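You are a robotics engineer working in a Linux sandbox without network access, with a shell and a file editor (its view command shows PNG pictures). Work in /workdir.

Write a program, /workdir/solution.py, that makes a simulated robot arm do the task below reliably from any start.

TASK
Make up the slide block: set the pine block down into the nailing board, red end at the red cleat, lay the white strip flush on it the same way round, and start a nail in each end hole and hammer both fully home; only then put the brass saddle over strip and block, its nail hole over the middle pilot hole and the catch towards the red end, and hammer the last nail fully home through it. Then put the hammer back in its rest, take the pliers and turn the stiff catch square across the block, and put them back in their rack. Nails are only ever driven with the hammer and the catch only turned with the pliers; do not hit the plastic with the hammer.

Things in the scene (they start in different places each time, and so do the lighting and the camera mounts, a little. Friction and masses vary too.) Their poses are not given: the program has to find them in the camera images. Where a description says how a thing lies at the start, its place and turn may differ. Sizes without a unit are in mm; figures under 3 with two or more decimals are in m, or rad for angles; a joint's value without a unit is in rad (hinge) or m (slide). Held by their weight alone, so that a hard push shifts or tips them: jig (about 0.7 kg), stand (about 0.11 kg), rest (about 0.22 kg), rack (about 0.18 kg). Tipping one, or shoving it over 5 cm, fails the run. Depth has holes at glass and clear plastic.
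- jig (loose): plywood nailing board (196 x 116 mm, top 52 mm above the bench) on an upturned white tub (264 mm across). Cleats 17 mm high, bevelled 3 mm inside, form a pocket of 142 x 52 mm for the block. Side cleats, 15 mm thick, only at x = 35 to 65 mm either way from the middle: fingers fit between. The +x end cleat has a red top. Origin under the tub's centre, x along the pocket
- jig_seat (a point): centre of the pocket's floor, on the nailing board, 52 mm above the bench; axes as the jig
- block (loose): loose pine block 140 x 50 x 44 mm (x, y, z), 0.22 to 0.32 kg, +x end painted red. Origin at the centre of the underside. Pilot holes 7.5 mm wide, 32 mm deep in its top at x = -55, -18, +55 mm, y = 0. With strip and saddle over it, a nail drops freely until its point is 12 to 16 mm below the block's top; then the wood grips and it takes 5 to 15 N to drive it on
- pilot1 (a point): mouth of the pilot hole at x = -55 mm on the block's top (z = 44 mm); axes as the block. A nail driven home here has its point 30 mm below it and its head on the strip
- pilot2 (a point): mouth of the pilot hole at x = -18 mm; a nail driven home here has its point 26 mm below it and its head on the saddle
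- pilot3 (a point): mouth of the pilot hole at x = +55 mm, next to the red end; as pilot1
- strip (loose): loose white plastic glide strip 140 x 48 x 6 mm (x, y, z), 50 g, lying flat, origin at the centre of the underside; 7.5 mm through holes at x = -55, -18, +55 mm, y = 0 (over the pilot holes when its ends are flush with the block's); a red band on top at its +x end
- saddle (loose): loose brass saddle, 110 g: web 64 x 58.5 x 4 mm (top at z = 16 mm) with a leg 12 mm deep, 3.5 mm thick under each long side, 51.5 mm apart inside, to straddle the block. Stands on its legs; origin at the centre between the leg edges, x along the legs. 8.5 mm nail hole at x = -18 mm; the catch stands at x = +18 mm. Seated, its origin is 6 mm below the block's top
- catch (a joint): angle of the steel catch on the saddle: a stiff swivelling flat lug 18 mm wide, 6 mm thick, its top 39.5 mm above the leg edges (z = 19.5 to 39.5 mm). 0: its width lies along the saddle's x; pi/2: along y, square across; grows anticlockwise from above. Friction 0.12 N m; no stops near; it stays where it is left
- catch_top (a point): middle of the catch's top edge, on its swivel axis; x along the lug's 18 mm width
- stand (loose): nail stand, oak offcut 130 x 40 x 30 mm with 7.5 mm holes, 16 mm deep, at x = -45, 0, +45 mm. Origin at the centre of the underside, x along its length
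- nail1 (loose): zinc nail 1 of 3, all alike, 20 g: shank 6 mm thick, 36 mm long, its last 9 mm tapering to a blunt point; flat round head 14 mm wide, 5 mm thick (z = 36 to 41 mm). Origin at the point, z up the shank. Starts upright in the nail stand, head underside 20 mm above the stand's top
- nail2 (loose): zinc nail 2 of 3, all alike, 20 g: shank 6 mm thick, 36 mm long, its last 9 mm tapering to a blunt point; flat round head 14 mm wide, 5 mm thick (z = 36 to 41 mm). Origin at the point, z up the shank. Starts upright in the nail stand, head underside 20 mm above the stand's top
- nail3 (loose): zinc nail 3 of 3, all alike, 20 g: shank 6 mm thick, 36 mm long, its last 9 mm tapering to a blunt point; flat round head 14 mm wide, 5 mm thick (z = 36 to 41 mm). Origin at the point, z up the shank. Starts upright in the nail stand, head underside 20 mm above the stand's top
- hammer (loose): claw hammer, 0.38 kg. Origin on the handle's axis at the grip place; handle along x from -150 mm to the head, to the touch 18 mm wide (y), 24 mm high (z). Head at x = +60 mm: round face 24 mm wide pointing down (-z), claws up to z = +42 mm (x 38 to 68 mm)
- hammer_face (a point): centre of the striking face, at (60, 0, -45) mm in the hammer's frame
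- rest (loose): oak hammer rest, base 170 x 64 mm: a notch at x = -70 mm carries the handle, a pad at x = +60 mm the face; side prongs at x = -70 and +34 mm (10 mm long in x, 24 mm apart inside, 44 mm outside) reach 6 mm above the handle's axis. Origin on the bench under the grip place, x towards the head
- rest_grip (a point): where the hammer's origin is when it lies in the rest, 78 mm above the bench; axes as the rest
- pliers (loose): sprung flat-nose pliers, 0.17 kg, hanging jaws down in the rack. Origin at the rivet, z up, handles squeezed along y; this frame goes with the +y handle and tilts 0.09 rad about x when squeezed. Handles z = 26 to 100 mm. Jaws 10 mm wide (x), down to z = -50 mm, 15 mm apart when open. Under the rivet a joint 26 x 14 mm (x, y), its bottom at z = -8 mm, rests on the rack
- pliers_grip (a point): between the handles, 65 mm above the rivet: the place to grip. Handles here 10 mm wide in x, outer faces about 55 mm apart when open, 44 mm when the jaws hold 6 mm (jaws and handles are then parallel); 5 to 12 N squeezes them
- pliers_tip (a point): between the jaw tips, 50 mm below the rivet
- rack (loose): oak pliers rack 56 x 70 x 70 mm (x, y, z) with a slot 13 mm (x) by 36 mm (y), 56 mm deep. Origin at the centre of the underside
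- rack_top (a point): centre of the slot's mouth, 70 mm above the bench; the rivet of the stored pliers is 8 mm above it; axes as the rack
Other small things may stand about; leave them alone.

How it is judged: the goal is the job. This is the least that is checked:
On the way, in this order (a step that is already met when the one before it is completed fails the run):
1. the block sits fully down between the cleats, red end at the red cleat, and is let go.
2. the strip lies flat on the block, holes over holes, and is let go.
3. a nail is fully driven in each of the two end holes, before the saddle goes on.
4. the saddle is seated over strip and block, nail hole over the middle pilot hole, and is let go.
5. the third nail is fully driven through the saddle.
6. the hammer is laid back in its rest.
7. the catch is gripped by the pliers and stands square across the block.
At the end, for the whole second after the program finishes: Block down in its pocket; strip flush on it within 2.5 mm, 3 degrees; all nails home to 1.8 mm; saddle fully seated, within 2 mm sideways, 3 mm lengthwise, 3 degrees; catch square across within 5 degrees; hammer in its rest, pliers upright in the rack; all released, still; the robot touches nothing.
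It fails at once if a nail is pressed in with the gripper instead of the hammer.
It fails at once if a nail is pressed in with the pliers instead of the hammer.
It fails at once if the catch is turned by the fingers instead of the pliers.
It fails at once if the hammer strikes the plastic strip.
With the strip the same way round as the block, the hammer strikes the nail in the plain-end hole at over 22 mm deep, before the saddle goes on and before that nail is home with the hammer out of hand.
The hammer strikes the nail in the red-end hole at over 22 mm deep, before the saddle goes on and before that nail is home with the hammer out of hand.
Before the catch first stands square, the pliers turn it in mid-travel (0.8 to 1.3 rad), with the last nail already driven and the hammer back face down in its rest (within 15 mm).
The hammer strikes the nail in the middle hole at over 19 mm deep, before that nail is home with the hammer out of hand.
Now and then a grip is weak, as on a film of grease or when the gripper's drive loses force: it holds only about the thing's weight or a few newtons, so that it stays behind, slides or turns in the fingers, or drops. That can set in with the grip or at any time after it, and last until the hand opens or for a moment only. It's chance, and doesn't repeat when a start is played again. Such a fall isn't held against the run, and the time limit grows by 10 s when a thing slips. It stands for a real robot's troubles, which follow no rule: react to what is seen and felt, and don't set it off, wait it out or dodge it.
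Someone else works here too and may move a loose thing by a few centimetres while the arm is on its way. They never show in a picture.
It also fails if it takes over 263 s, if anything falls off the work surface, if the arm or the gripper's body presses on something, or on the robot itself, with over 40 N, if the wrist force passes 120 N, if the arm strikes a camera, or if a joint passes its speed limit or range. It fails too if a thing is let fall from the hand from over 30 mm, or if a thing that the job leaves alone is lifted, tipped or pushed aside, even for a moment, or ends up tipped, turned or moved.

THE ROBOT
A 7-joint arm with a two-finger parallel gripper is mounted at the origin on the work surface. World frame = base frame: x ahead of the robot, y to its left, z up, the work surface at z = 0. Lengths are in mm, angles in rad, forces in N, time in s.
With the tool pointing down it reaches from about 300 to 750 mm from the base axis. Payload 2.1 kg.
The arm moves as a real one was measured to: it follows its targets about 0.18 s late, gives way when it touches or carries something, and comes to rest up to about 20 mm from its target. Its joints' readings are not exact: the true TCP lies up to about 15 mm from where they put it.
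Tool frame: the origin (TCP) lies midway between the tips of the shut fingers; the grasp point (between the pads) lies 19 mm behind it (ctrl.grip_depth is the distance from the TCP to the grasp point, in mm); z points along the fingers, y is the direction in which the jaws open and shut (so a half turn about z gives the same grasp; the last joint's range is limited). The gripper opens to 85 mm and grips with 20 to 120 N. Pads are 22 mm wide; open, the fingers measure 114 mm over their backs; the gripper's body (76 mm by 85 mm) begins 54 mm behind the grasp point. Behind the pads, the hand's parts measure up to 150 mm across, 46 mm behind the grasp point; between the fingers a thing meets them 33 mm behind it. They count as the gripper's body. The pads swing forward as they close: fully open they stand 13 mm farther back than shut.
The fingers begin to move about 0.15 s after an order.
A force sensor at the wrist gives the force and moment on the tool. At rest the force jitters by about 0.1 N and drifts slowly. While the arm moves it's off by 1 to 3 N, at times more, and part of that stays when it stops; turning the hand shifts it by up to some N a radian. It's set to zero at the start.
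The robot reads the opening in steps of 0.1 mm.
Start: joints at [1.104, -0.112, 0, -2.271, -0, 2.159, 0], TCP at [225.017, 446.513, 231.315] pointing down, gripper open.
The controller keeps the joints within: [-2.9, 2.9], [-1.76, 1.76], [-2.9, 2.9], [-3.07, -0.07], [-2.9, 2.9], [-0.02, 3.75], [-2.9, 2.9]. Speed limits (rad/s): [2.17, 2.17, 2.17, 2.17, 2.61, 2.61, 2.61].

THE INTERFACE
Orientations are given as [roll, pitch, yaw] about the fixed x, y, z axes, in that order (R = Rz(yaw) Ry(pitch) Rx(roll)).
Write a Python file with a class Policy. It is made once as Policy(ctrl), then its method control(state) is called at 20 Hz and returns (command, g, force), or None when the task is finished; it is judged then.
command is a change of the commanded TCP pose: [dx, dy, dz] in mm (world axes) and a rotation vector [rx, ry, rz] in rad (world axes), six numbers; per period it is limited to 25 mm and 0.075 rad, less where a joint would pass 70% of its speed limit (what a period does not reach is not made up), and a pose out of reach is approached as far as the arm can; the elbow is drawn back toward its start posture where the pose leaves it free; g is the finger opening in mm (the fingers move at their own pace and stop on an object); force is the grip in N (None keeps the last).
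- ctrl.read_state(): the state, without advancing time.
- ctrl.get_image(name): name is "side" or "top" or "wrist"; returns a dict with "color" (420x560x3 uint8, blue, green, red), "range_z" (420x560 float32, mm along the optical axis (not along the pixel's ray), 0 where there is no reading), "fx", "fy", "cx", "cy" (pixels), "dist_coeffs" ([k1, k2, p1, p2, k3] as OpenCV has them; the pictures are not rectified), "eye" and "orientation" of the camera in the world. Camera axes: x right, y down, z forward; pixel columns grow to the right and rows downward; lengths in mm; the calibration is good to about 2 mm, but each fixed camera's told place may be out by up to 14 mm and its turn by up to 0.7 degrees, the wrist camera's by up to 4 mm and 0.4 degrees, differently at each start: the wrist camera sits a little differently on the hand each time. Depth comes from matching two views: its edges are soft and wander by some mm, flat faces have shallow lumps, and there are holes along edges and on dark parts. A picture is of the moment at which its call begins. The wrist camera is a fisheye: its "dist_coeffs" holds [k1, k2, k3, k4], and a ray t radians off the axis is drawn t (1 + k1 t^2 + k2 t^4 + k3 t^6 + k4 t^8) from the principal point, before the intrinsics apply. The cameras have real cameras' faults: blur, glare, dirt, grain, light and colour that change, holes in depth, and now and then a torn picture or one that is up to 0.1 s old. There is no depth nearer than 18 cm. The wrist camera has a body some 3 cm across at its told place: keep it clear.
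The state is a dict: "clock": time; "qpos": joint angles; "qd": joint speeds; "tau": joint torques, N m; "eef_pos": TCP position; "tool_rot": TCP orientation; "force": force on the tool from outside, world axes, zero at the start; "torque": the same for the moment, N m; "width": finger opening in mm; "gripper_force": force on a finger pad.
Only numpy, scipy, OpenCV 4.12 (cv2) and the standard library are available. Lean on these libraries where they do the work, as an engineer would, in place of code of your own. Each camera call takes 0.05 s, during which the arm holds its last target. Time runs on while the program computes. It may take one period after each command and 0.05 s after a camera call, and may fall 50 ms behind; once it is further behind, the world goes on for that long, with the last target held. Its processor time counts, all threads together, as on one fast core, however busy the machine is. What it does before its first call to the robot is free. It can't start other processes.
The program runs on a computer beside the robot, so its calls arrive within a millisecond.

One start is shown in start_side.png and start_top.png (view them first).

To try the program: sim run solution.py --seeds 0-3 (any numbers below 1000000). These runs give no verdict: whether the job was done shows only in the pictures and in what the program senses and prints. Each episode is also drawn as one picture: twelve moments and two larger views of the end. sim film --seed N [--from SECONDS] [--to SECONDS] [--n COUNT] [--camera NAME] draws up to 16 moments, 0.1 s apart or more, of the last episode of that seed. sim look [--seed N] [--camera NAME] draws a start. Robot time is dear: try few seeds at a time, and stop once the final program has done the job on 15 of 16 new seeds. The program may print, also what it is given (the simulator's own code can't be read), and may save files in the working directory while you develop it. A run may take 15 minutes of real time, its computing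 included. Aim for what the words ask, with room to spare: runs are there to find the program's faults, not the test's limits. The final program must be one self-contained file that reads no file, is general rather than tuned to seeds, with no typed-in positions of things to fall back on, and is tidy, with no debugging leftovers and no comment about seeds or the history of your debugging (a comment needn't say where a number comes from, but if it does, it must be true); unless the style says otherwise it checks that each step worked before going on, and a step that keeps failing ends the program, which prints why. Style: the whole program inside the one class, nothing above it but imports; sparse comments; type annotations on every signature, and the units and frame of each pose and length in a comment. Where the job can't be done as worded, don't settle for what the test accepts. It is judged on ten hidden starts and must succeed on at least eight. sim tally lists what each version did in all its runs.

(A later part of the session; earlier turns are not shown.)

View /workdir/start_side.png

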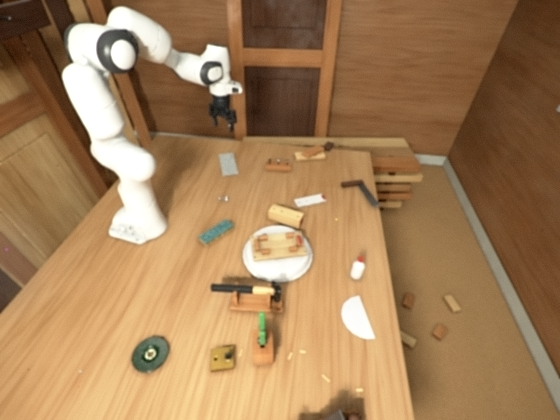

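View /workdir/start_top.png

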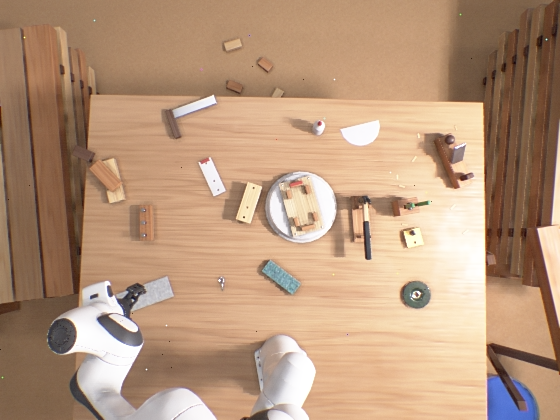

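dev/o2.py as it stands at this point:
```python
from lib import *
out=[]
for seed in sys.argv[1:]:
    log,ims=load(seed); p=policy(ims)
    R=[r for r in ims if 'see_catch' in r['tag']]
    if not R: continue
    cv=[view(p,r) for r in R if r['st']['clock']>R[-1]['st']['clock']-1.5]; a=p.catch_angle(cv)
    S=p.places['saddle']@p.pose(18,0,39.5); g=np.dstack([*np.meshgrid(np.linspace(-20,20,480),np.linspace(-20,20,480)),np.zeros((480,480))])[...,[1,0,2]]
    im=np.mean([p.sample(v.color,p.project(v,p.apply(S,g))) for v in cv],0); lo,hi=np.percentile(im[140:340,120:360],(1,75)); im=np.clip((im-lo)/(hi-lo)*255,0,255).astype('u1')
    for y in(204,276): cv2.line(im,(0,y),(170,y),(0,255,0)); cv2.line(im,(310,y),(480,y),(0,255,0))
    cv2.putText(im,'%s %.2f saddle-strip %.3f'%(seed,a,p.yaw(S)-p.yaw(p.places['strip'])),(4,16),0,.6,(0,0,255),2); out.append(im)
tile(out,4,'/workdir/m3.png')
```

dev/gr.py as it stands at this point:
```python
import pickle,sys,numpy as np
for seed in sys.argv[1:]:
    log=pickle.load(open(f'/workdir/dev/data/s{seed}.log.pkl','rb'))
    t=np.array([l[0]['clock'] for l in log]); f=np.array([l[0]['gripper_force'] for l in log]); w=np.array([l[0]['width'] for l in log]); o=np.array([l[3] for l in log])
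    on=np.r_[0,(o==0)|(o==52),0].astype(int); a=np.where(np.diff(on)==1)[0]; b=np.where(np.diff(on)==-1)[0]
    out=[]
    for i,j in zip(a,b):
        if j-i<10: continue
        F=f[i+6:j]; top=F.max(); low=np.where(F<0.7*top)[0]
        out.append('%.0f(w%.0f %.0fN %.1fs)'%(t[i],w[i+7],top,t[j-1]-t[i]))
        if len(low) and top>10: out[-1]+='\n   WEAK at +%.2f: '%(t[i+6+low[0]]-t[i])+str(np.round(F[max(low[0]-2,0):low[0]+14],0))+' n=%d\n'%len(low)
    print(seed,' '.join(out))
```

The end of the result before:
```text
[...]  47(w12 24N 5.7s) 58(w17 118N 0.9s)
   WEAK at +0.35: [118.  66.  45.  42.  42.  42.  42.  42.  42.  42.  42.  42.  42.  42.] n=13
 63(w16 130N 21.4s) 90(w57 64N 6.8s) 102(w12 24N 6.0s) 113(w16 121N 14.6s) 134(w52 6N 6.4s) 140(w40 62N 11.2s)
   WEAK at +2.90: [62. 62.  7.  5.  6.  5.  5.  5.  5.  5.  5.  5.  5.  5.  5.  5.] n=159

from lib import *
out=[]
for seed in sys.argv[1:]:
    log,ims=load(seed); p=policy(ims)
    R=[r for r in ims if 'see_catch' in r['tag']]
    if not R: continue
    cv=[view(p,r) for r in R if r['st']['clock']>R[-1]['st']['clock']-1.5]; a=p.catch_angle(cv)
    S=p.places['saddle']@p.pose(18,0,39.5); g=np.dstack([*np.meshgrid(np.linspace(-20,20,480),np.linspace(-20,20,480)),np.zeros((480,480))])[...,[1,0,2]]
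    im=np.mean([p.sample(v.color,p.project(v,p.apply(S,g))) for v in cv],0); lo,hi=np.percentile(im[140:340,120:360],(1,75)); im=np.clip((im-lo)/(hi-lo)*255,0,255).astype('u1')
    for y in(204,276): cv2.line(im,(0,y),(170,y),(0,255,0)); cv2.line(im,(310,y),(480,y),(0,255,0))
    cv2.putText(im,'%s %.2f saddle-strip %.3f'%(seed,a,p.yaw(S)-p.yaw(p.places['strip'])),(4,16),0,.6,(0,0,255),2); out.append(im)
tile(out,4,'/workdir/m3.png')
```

```bash
cd /workdir && python3 dev/o2.py 100 101 102 103; python3 dev/gr.py 0 1 2 5 7 8 9 10 11 12 21 25 29 31 37 40 2>&1 | grep -v "^$" | cut -c1-220 | grep -v "61\. 6[01]\.  *[5-9]\. \|62\. 62\.  7"
```

View /workdir/m3.png

```text
0 13(w49 83N 5.4s) 25(w46 41N 7.1s)
   WEAK at +6.60: [41. 41. 12.  3.  2.  2.  3.  3.  3.  3.  4.  4.] n=10
 37(w12 24N 5.8s) 48(w12 24N 5.7s) 59(w16 126N 21.5s) 86(w57 64N 1.2s)
   WEAK at +1.05: [64. 64. 23. 11.  9.  1.] n=4
 94(w57 66N 22.3s) 122(w12 24N 6.1s) 134(w16 124N 15.4s) 155(w52 6N 6.7s) 162(w39 61N 12.4s)
1 14(w49 84N 6.1s) 25(w46 42N 6.2s) 37(w12 24N 6.0s) 48(w12 24N 6.0s) 59(w16 125N 21.5s) 87(w57 64N 6.9s) 99(w12 24N 6.2s) 111(w16 128N 19.1s)
   WEAK at +0.45: [118. 118.  59.  50.  49.  48.  48.  46. 121. 121. 121. 121. 121. 121.
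 121. 121.] n=6
 136(w52 6N 7.3s) 143(w40 62N 34.3s)
2 14(w49 83N 4.9s) 25(w46 41N 6.7s) 38(w12 24N 5.6s) 49(w12 24N 5.6s) 59(w16 128N 23.2s) 88(w57 64N 6.4s) 100(w12 24N 6.0s) 111(w16 128N 20.4s) 138(w52 6N 6.8s) 145(w40 61N 12.9s)
 163(w52 6N 4.8s)
5 14(w49 83N 5.6s) 26(w46 42N 7.2s) 38(w12 24N 6.0s)
   WEAK at +2.10: [24. 24.  6.  2.  2. 24. 24. 24. 24. 24. 24. 24. 24. 24. 24. 24.] n=3
 50(w12 24N 1.0s)
   WEAK at +0.45: [24. 21.  7.  7.  7.  7.  7.  7.  7.  7.  7.  7.  7.  7.  7.] n=13
 55(w12 24N 7.1s) 67(w16 127N 23.8s) 95(w16 118N 9.3s) 110(w57 64N 6.9s) 123(w12 24N 6.6s)
   WEAK at +5.50: [24. 21.  3.  1. 24. 24. 24. 24. 24. 24. 24. 24. 24. 24. 24. 24.] n=2
 135(w16 125N 21.6s) 162(w52 6N 6.9s) 170(w40 61N 11.3s)
7 13(w49 83N 5.5s) 25(w46 43N 5.4s) 36(w12 24N 6.0s) 47(w12 24N 1.0s)
   WEAK at +0.40: [24. 24. 10.  8.  8.  7.  7.  7.  7.  7.  7.  7.  7.  7.  7.  7.] n=14
 52(w12 24N 6.6s) 64(w16 124N 19.6s) 90(w57 65N 7.9s) 104(w12 24N 6.6s) 116(w16 124N 15.6s) 137(w52 6N 7.1s) 144(w40 62N 11.2s)
8 14(w49 83N 4.8s) 25(w46 42N 6.7s) 38(w12 24N 5.6s) 49(w12 24N 5.6s) 60(w16 126N 21.6s) 87(w57 64N 7.5s) 100(w12 24N 5.9s) 112(w16 125N 17.7s) 135(w52 6N 6.6s) 142(w40 62N 12.7s)
9 14(w49 83N 5.5s) 26(w46 42N 6.5s) 37(w12 24N 5.9s) 49(w12 24N 5.5s) 60(w16 123N 20.4s) 86(w57 64N 6.8s) 99(w12 24N 6.3s) 110(w16 123N 15.8s) 134(w52 6N 8.4s) 142(w40 61N 13.9s)
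10 13(w49 83N 5.0s) 24(w46 43N 5.1s) 36(w62 66N 7.5s) 50(w16 118N 6.7s)
   WEAK at +2.05: [117. 117.   8.   5.   4.   4.   4.   4.   4. 117. 117. 117. 117. 117.
 117. 117.] n=7
 62(w16 119N 2.0s)
11 14(w49 83N 5.3s) 25(w46 41N 5.8s) 36(w16 118N 2.6s)
   WEAK at +2.05: [117. 117.   9.   6.   6.   5.   5.   5.   6.   4.   3.   3.   2.   0.
   0.] n=13
12 14(w49 84N 4.9s) 24(w46 43N 5.8s)
   WEAK at +1.45: [42. 42. 13.  4. 16. 41. 41. 41. 41. 41. 41. 41. 41. 41. 41. 41.] n=3
 35(w12 24N 5.5s) 46(w12 24N 5.4s) 56(w16 118N 1.2s)
   WEAK at +0.40: [118. 105.  54.  48.  48.  48.  47.  47.  45.  44.  43.  43.  43.  43.
  45.  45.] n=17
 61(w16 124N 20.7s) 88(w57 64N 7.2s) 101(w12 24N 6.1s) 112(w16 123N 16.1s) 135(w52 6N 8.3s) 144(w39 60N 20.4s)
   WEAK at +2.70: [60. 60.  7.  5.  5.  5.  5.  5.  5.  5.  5.  5.  5.  5.  5.  5.] n=345
 170(w52 6N 2.7s) 178(w52 6N 5.9s)
21 14(w49 83N 1.3s)
   WEAK at +0.55: [83. 83. 29. 18. 17. 15. 13. 11. 11. 16. 17. 19. 20. 22. 23. 22.] n=17
 19(w49 83N 4.9s) 30(w46 41N 6.9s) 43(w12 24N 5.9s) 54(w12 24N 6.0s)
   WEAK at +2.55: [24. 21.  6.  5.  5.  5.  5.  5.  5.  5.  5.  5.  5.  5.  5.  5.] n=69
 65(w16 124N 20.4s) 92(w57 64N 6.4s) 104(w12 24N 6.2s) 115(w16 124N 15.7s) 137(w52 6N 6.4s) 143(w40 62N 11.8s)
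   WEAK at +2.85: [61. 62.  7.  5.  5.  5.  5.  5.  5.  5.  5.  5.  5.  5.  5.  5.] n=170
25 14(w49 84N 6.5s) 26(w46 42N 7.1s) 39(w57 64N 6.2s) 51(w16 118N 6.1s)
29 13(w49 83N 5.4s) 25(w46 43N 5.2s) 39(w57 65N 6.9s) 51(w16 118N 6.0s)
31 14(w49 83N 5.4s) 25(w46 43N 4.9s) 35(w12 24N 5.8s) 47(w12 24N 6.2s) 58(w16 124N 19.3s) 84(w57 64N 1.0s)
   WEAK at +0.40: [64. 64. 11.  9.  8.  8.  8.  8.  8.  8.  8.  8.  8.  8.  8.] n=13
 88(w57 64N 6.5s) 100(w12 24N 6.3s)
   WEAK at +2.40: [24. 24.  4.  1. 24. 24. 24. 24. 24. 24. 24. 24. 24. 24. 24. 24.] n=2
 112(w16 118N 1.0s)
   WEAK at +0.40: [118. 118.  32.  25.  24.  23.  23.  23.  23.  23.  23.  24.  24.  24.
  24.] n=13
 117(w16 123N 15.2s) 138(w52 6N 6.8s) 145(w40 61N 11.9s)
37 14(w49 84N 4.8s) 24(w46 42N 6.4s)
   WEAK at +0.45: [42. 42. 26. 24. 23. 23. 23. 23. 23. 23. 23. 23. 23. 23. 23. 23.] n=118
 36(w12 24N 5.8s) 47(w12 24N 5.7s) 58(w16 125N 20.0s) 83(w57 64N 6.5s) 96(w12 24N 6.0s) 107(w16 124N 15.1s) 128(w52 6N 6.9s) 135(w40 62N 11.1s)
40 14(w49 83N 5.7s) 26(w46 43N 7.0s) 39(w57 64N 6.4s) 51(w16 118N 5.9s)
```

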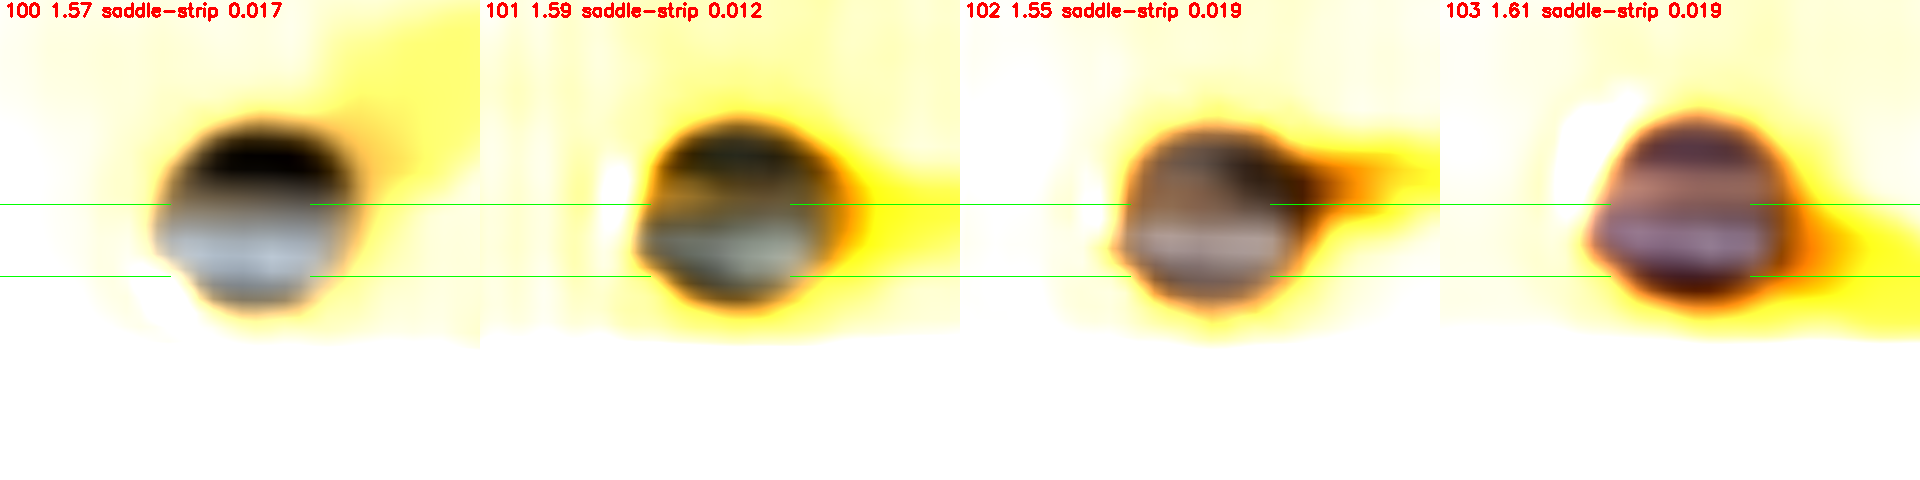

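```bash
cd /workdir && grep -h " calib " dev/data/s10[0-3].txt | cut -c1-120; python3 - <<'E'
import ast,re
s=open('solution.py').read(); L=s.split('\n')
print('long',[(i+1,len(l)) for i,l in enumerate(L) if len(l)>120])
t=ast.parse(s)
for f in ast.walk(t):
    if isinstance(f,ast.FunctionDef):
        if f.returns is None or any(a.annotation is None and a.arg!='self' for a in f.args.args): print('annot',f.name)
        body='\n'.join(L[f.lineno-1:f.end_lineno])
        if not re.search(r'#.*\bmm\b',body): print('no mm comment:',f.name)
        if len(re.findall(r'\b'+f.name+r'\b',s))<2: print('UNUSED',f.name)
for a in set(re.findall(r'self\.(\w+)',s)):
    if len(re.findall(r'\b'+a+r'\b',s))<2: print('attr once',a)
print(len(re.findall('lambda',s)))
E
```

```text
 10.38 calib [ -0.01   3.3    1.94 -11.02  10.   -17.49 -15.46  -0.02  -3.03  -2.41  -1.06   0.78  -4.47   2.86] [-69.65
 10.40 calib [  0.03   3.11   1.48 -10.71  10.16 -18.28 -13.91  -0.45  -2.1   -1.66   0.98  -0.02   2.95   2.44] [-69.65
 10.22 calib [ -0.53   3.04   1.65 -10.4   10.08 -18.54 -14.87   0.55   2.07  -4.94  -0.94  -1.58  -0.34   1.19] [-69.65
  9.76 calib [ -0.02   2.97   1.38 -10.39  10.15 -18.76 -14.97  -2.24  -1.61  -2.6    1.15   0.69  -1.31   0.82] [-69.65
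long [(295, 124), (855, 122)]
UNUSED __init__
no mm comment: control
UNUSED control
no mm comment: pose
no mm comment: apply
no mm comment: yaw
no mm comment: wrap
no mm comment: model
no mm comment: shape
no mm comment: look
no mm comment: sample
no mm comment: catch_angle
no mm comment: find
no mm comment: level_look
no mm comment: calibrate
no mm comment: survey
no mm comment: servo
no mm comment: wait
no mm comment: travel
no mm comment: search
no mm comment: find_fallen
no mm comment: refine
no mm comment: inspect
no mm comment: release
no mm comment: swung
no mm comment: pliers_in_hand
no mm comment: outline_in_hand
no mm comment: fetch
no mm comment: take_tool
no mm comment: in_holder
no mm comment: stow
no mm comment: right_hammer
no mm comment: seat_block
no mm comment: lay_strip
no mm comment: nail_from_ground
no mm comment: nail_stands
no mm comment: hammer_home
no mm comment: fit_saddle
no mm comment: see_catch
no mm comment: turn_catch
no mm comment: recover
no mm comment: persist
no mm comment: run
no mm comment: errors
no mm comment: room
6
```

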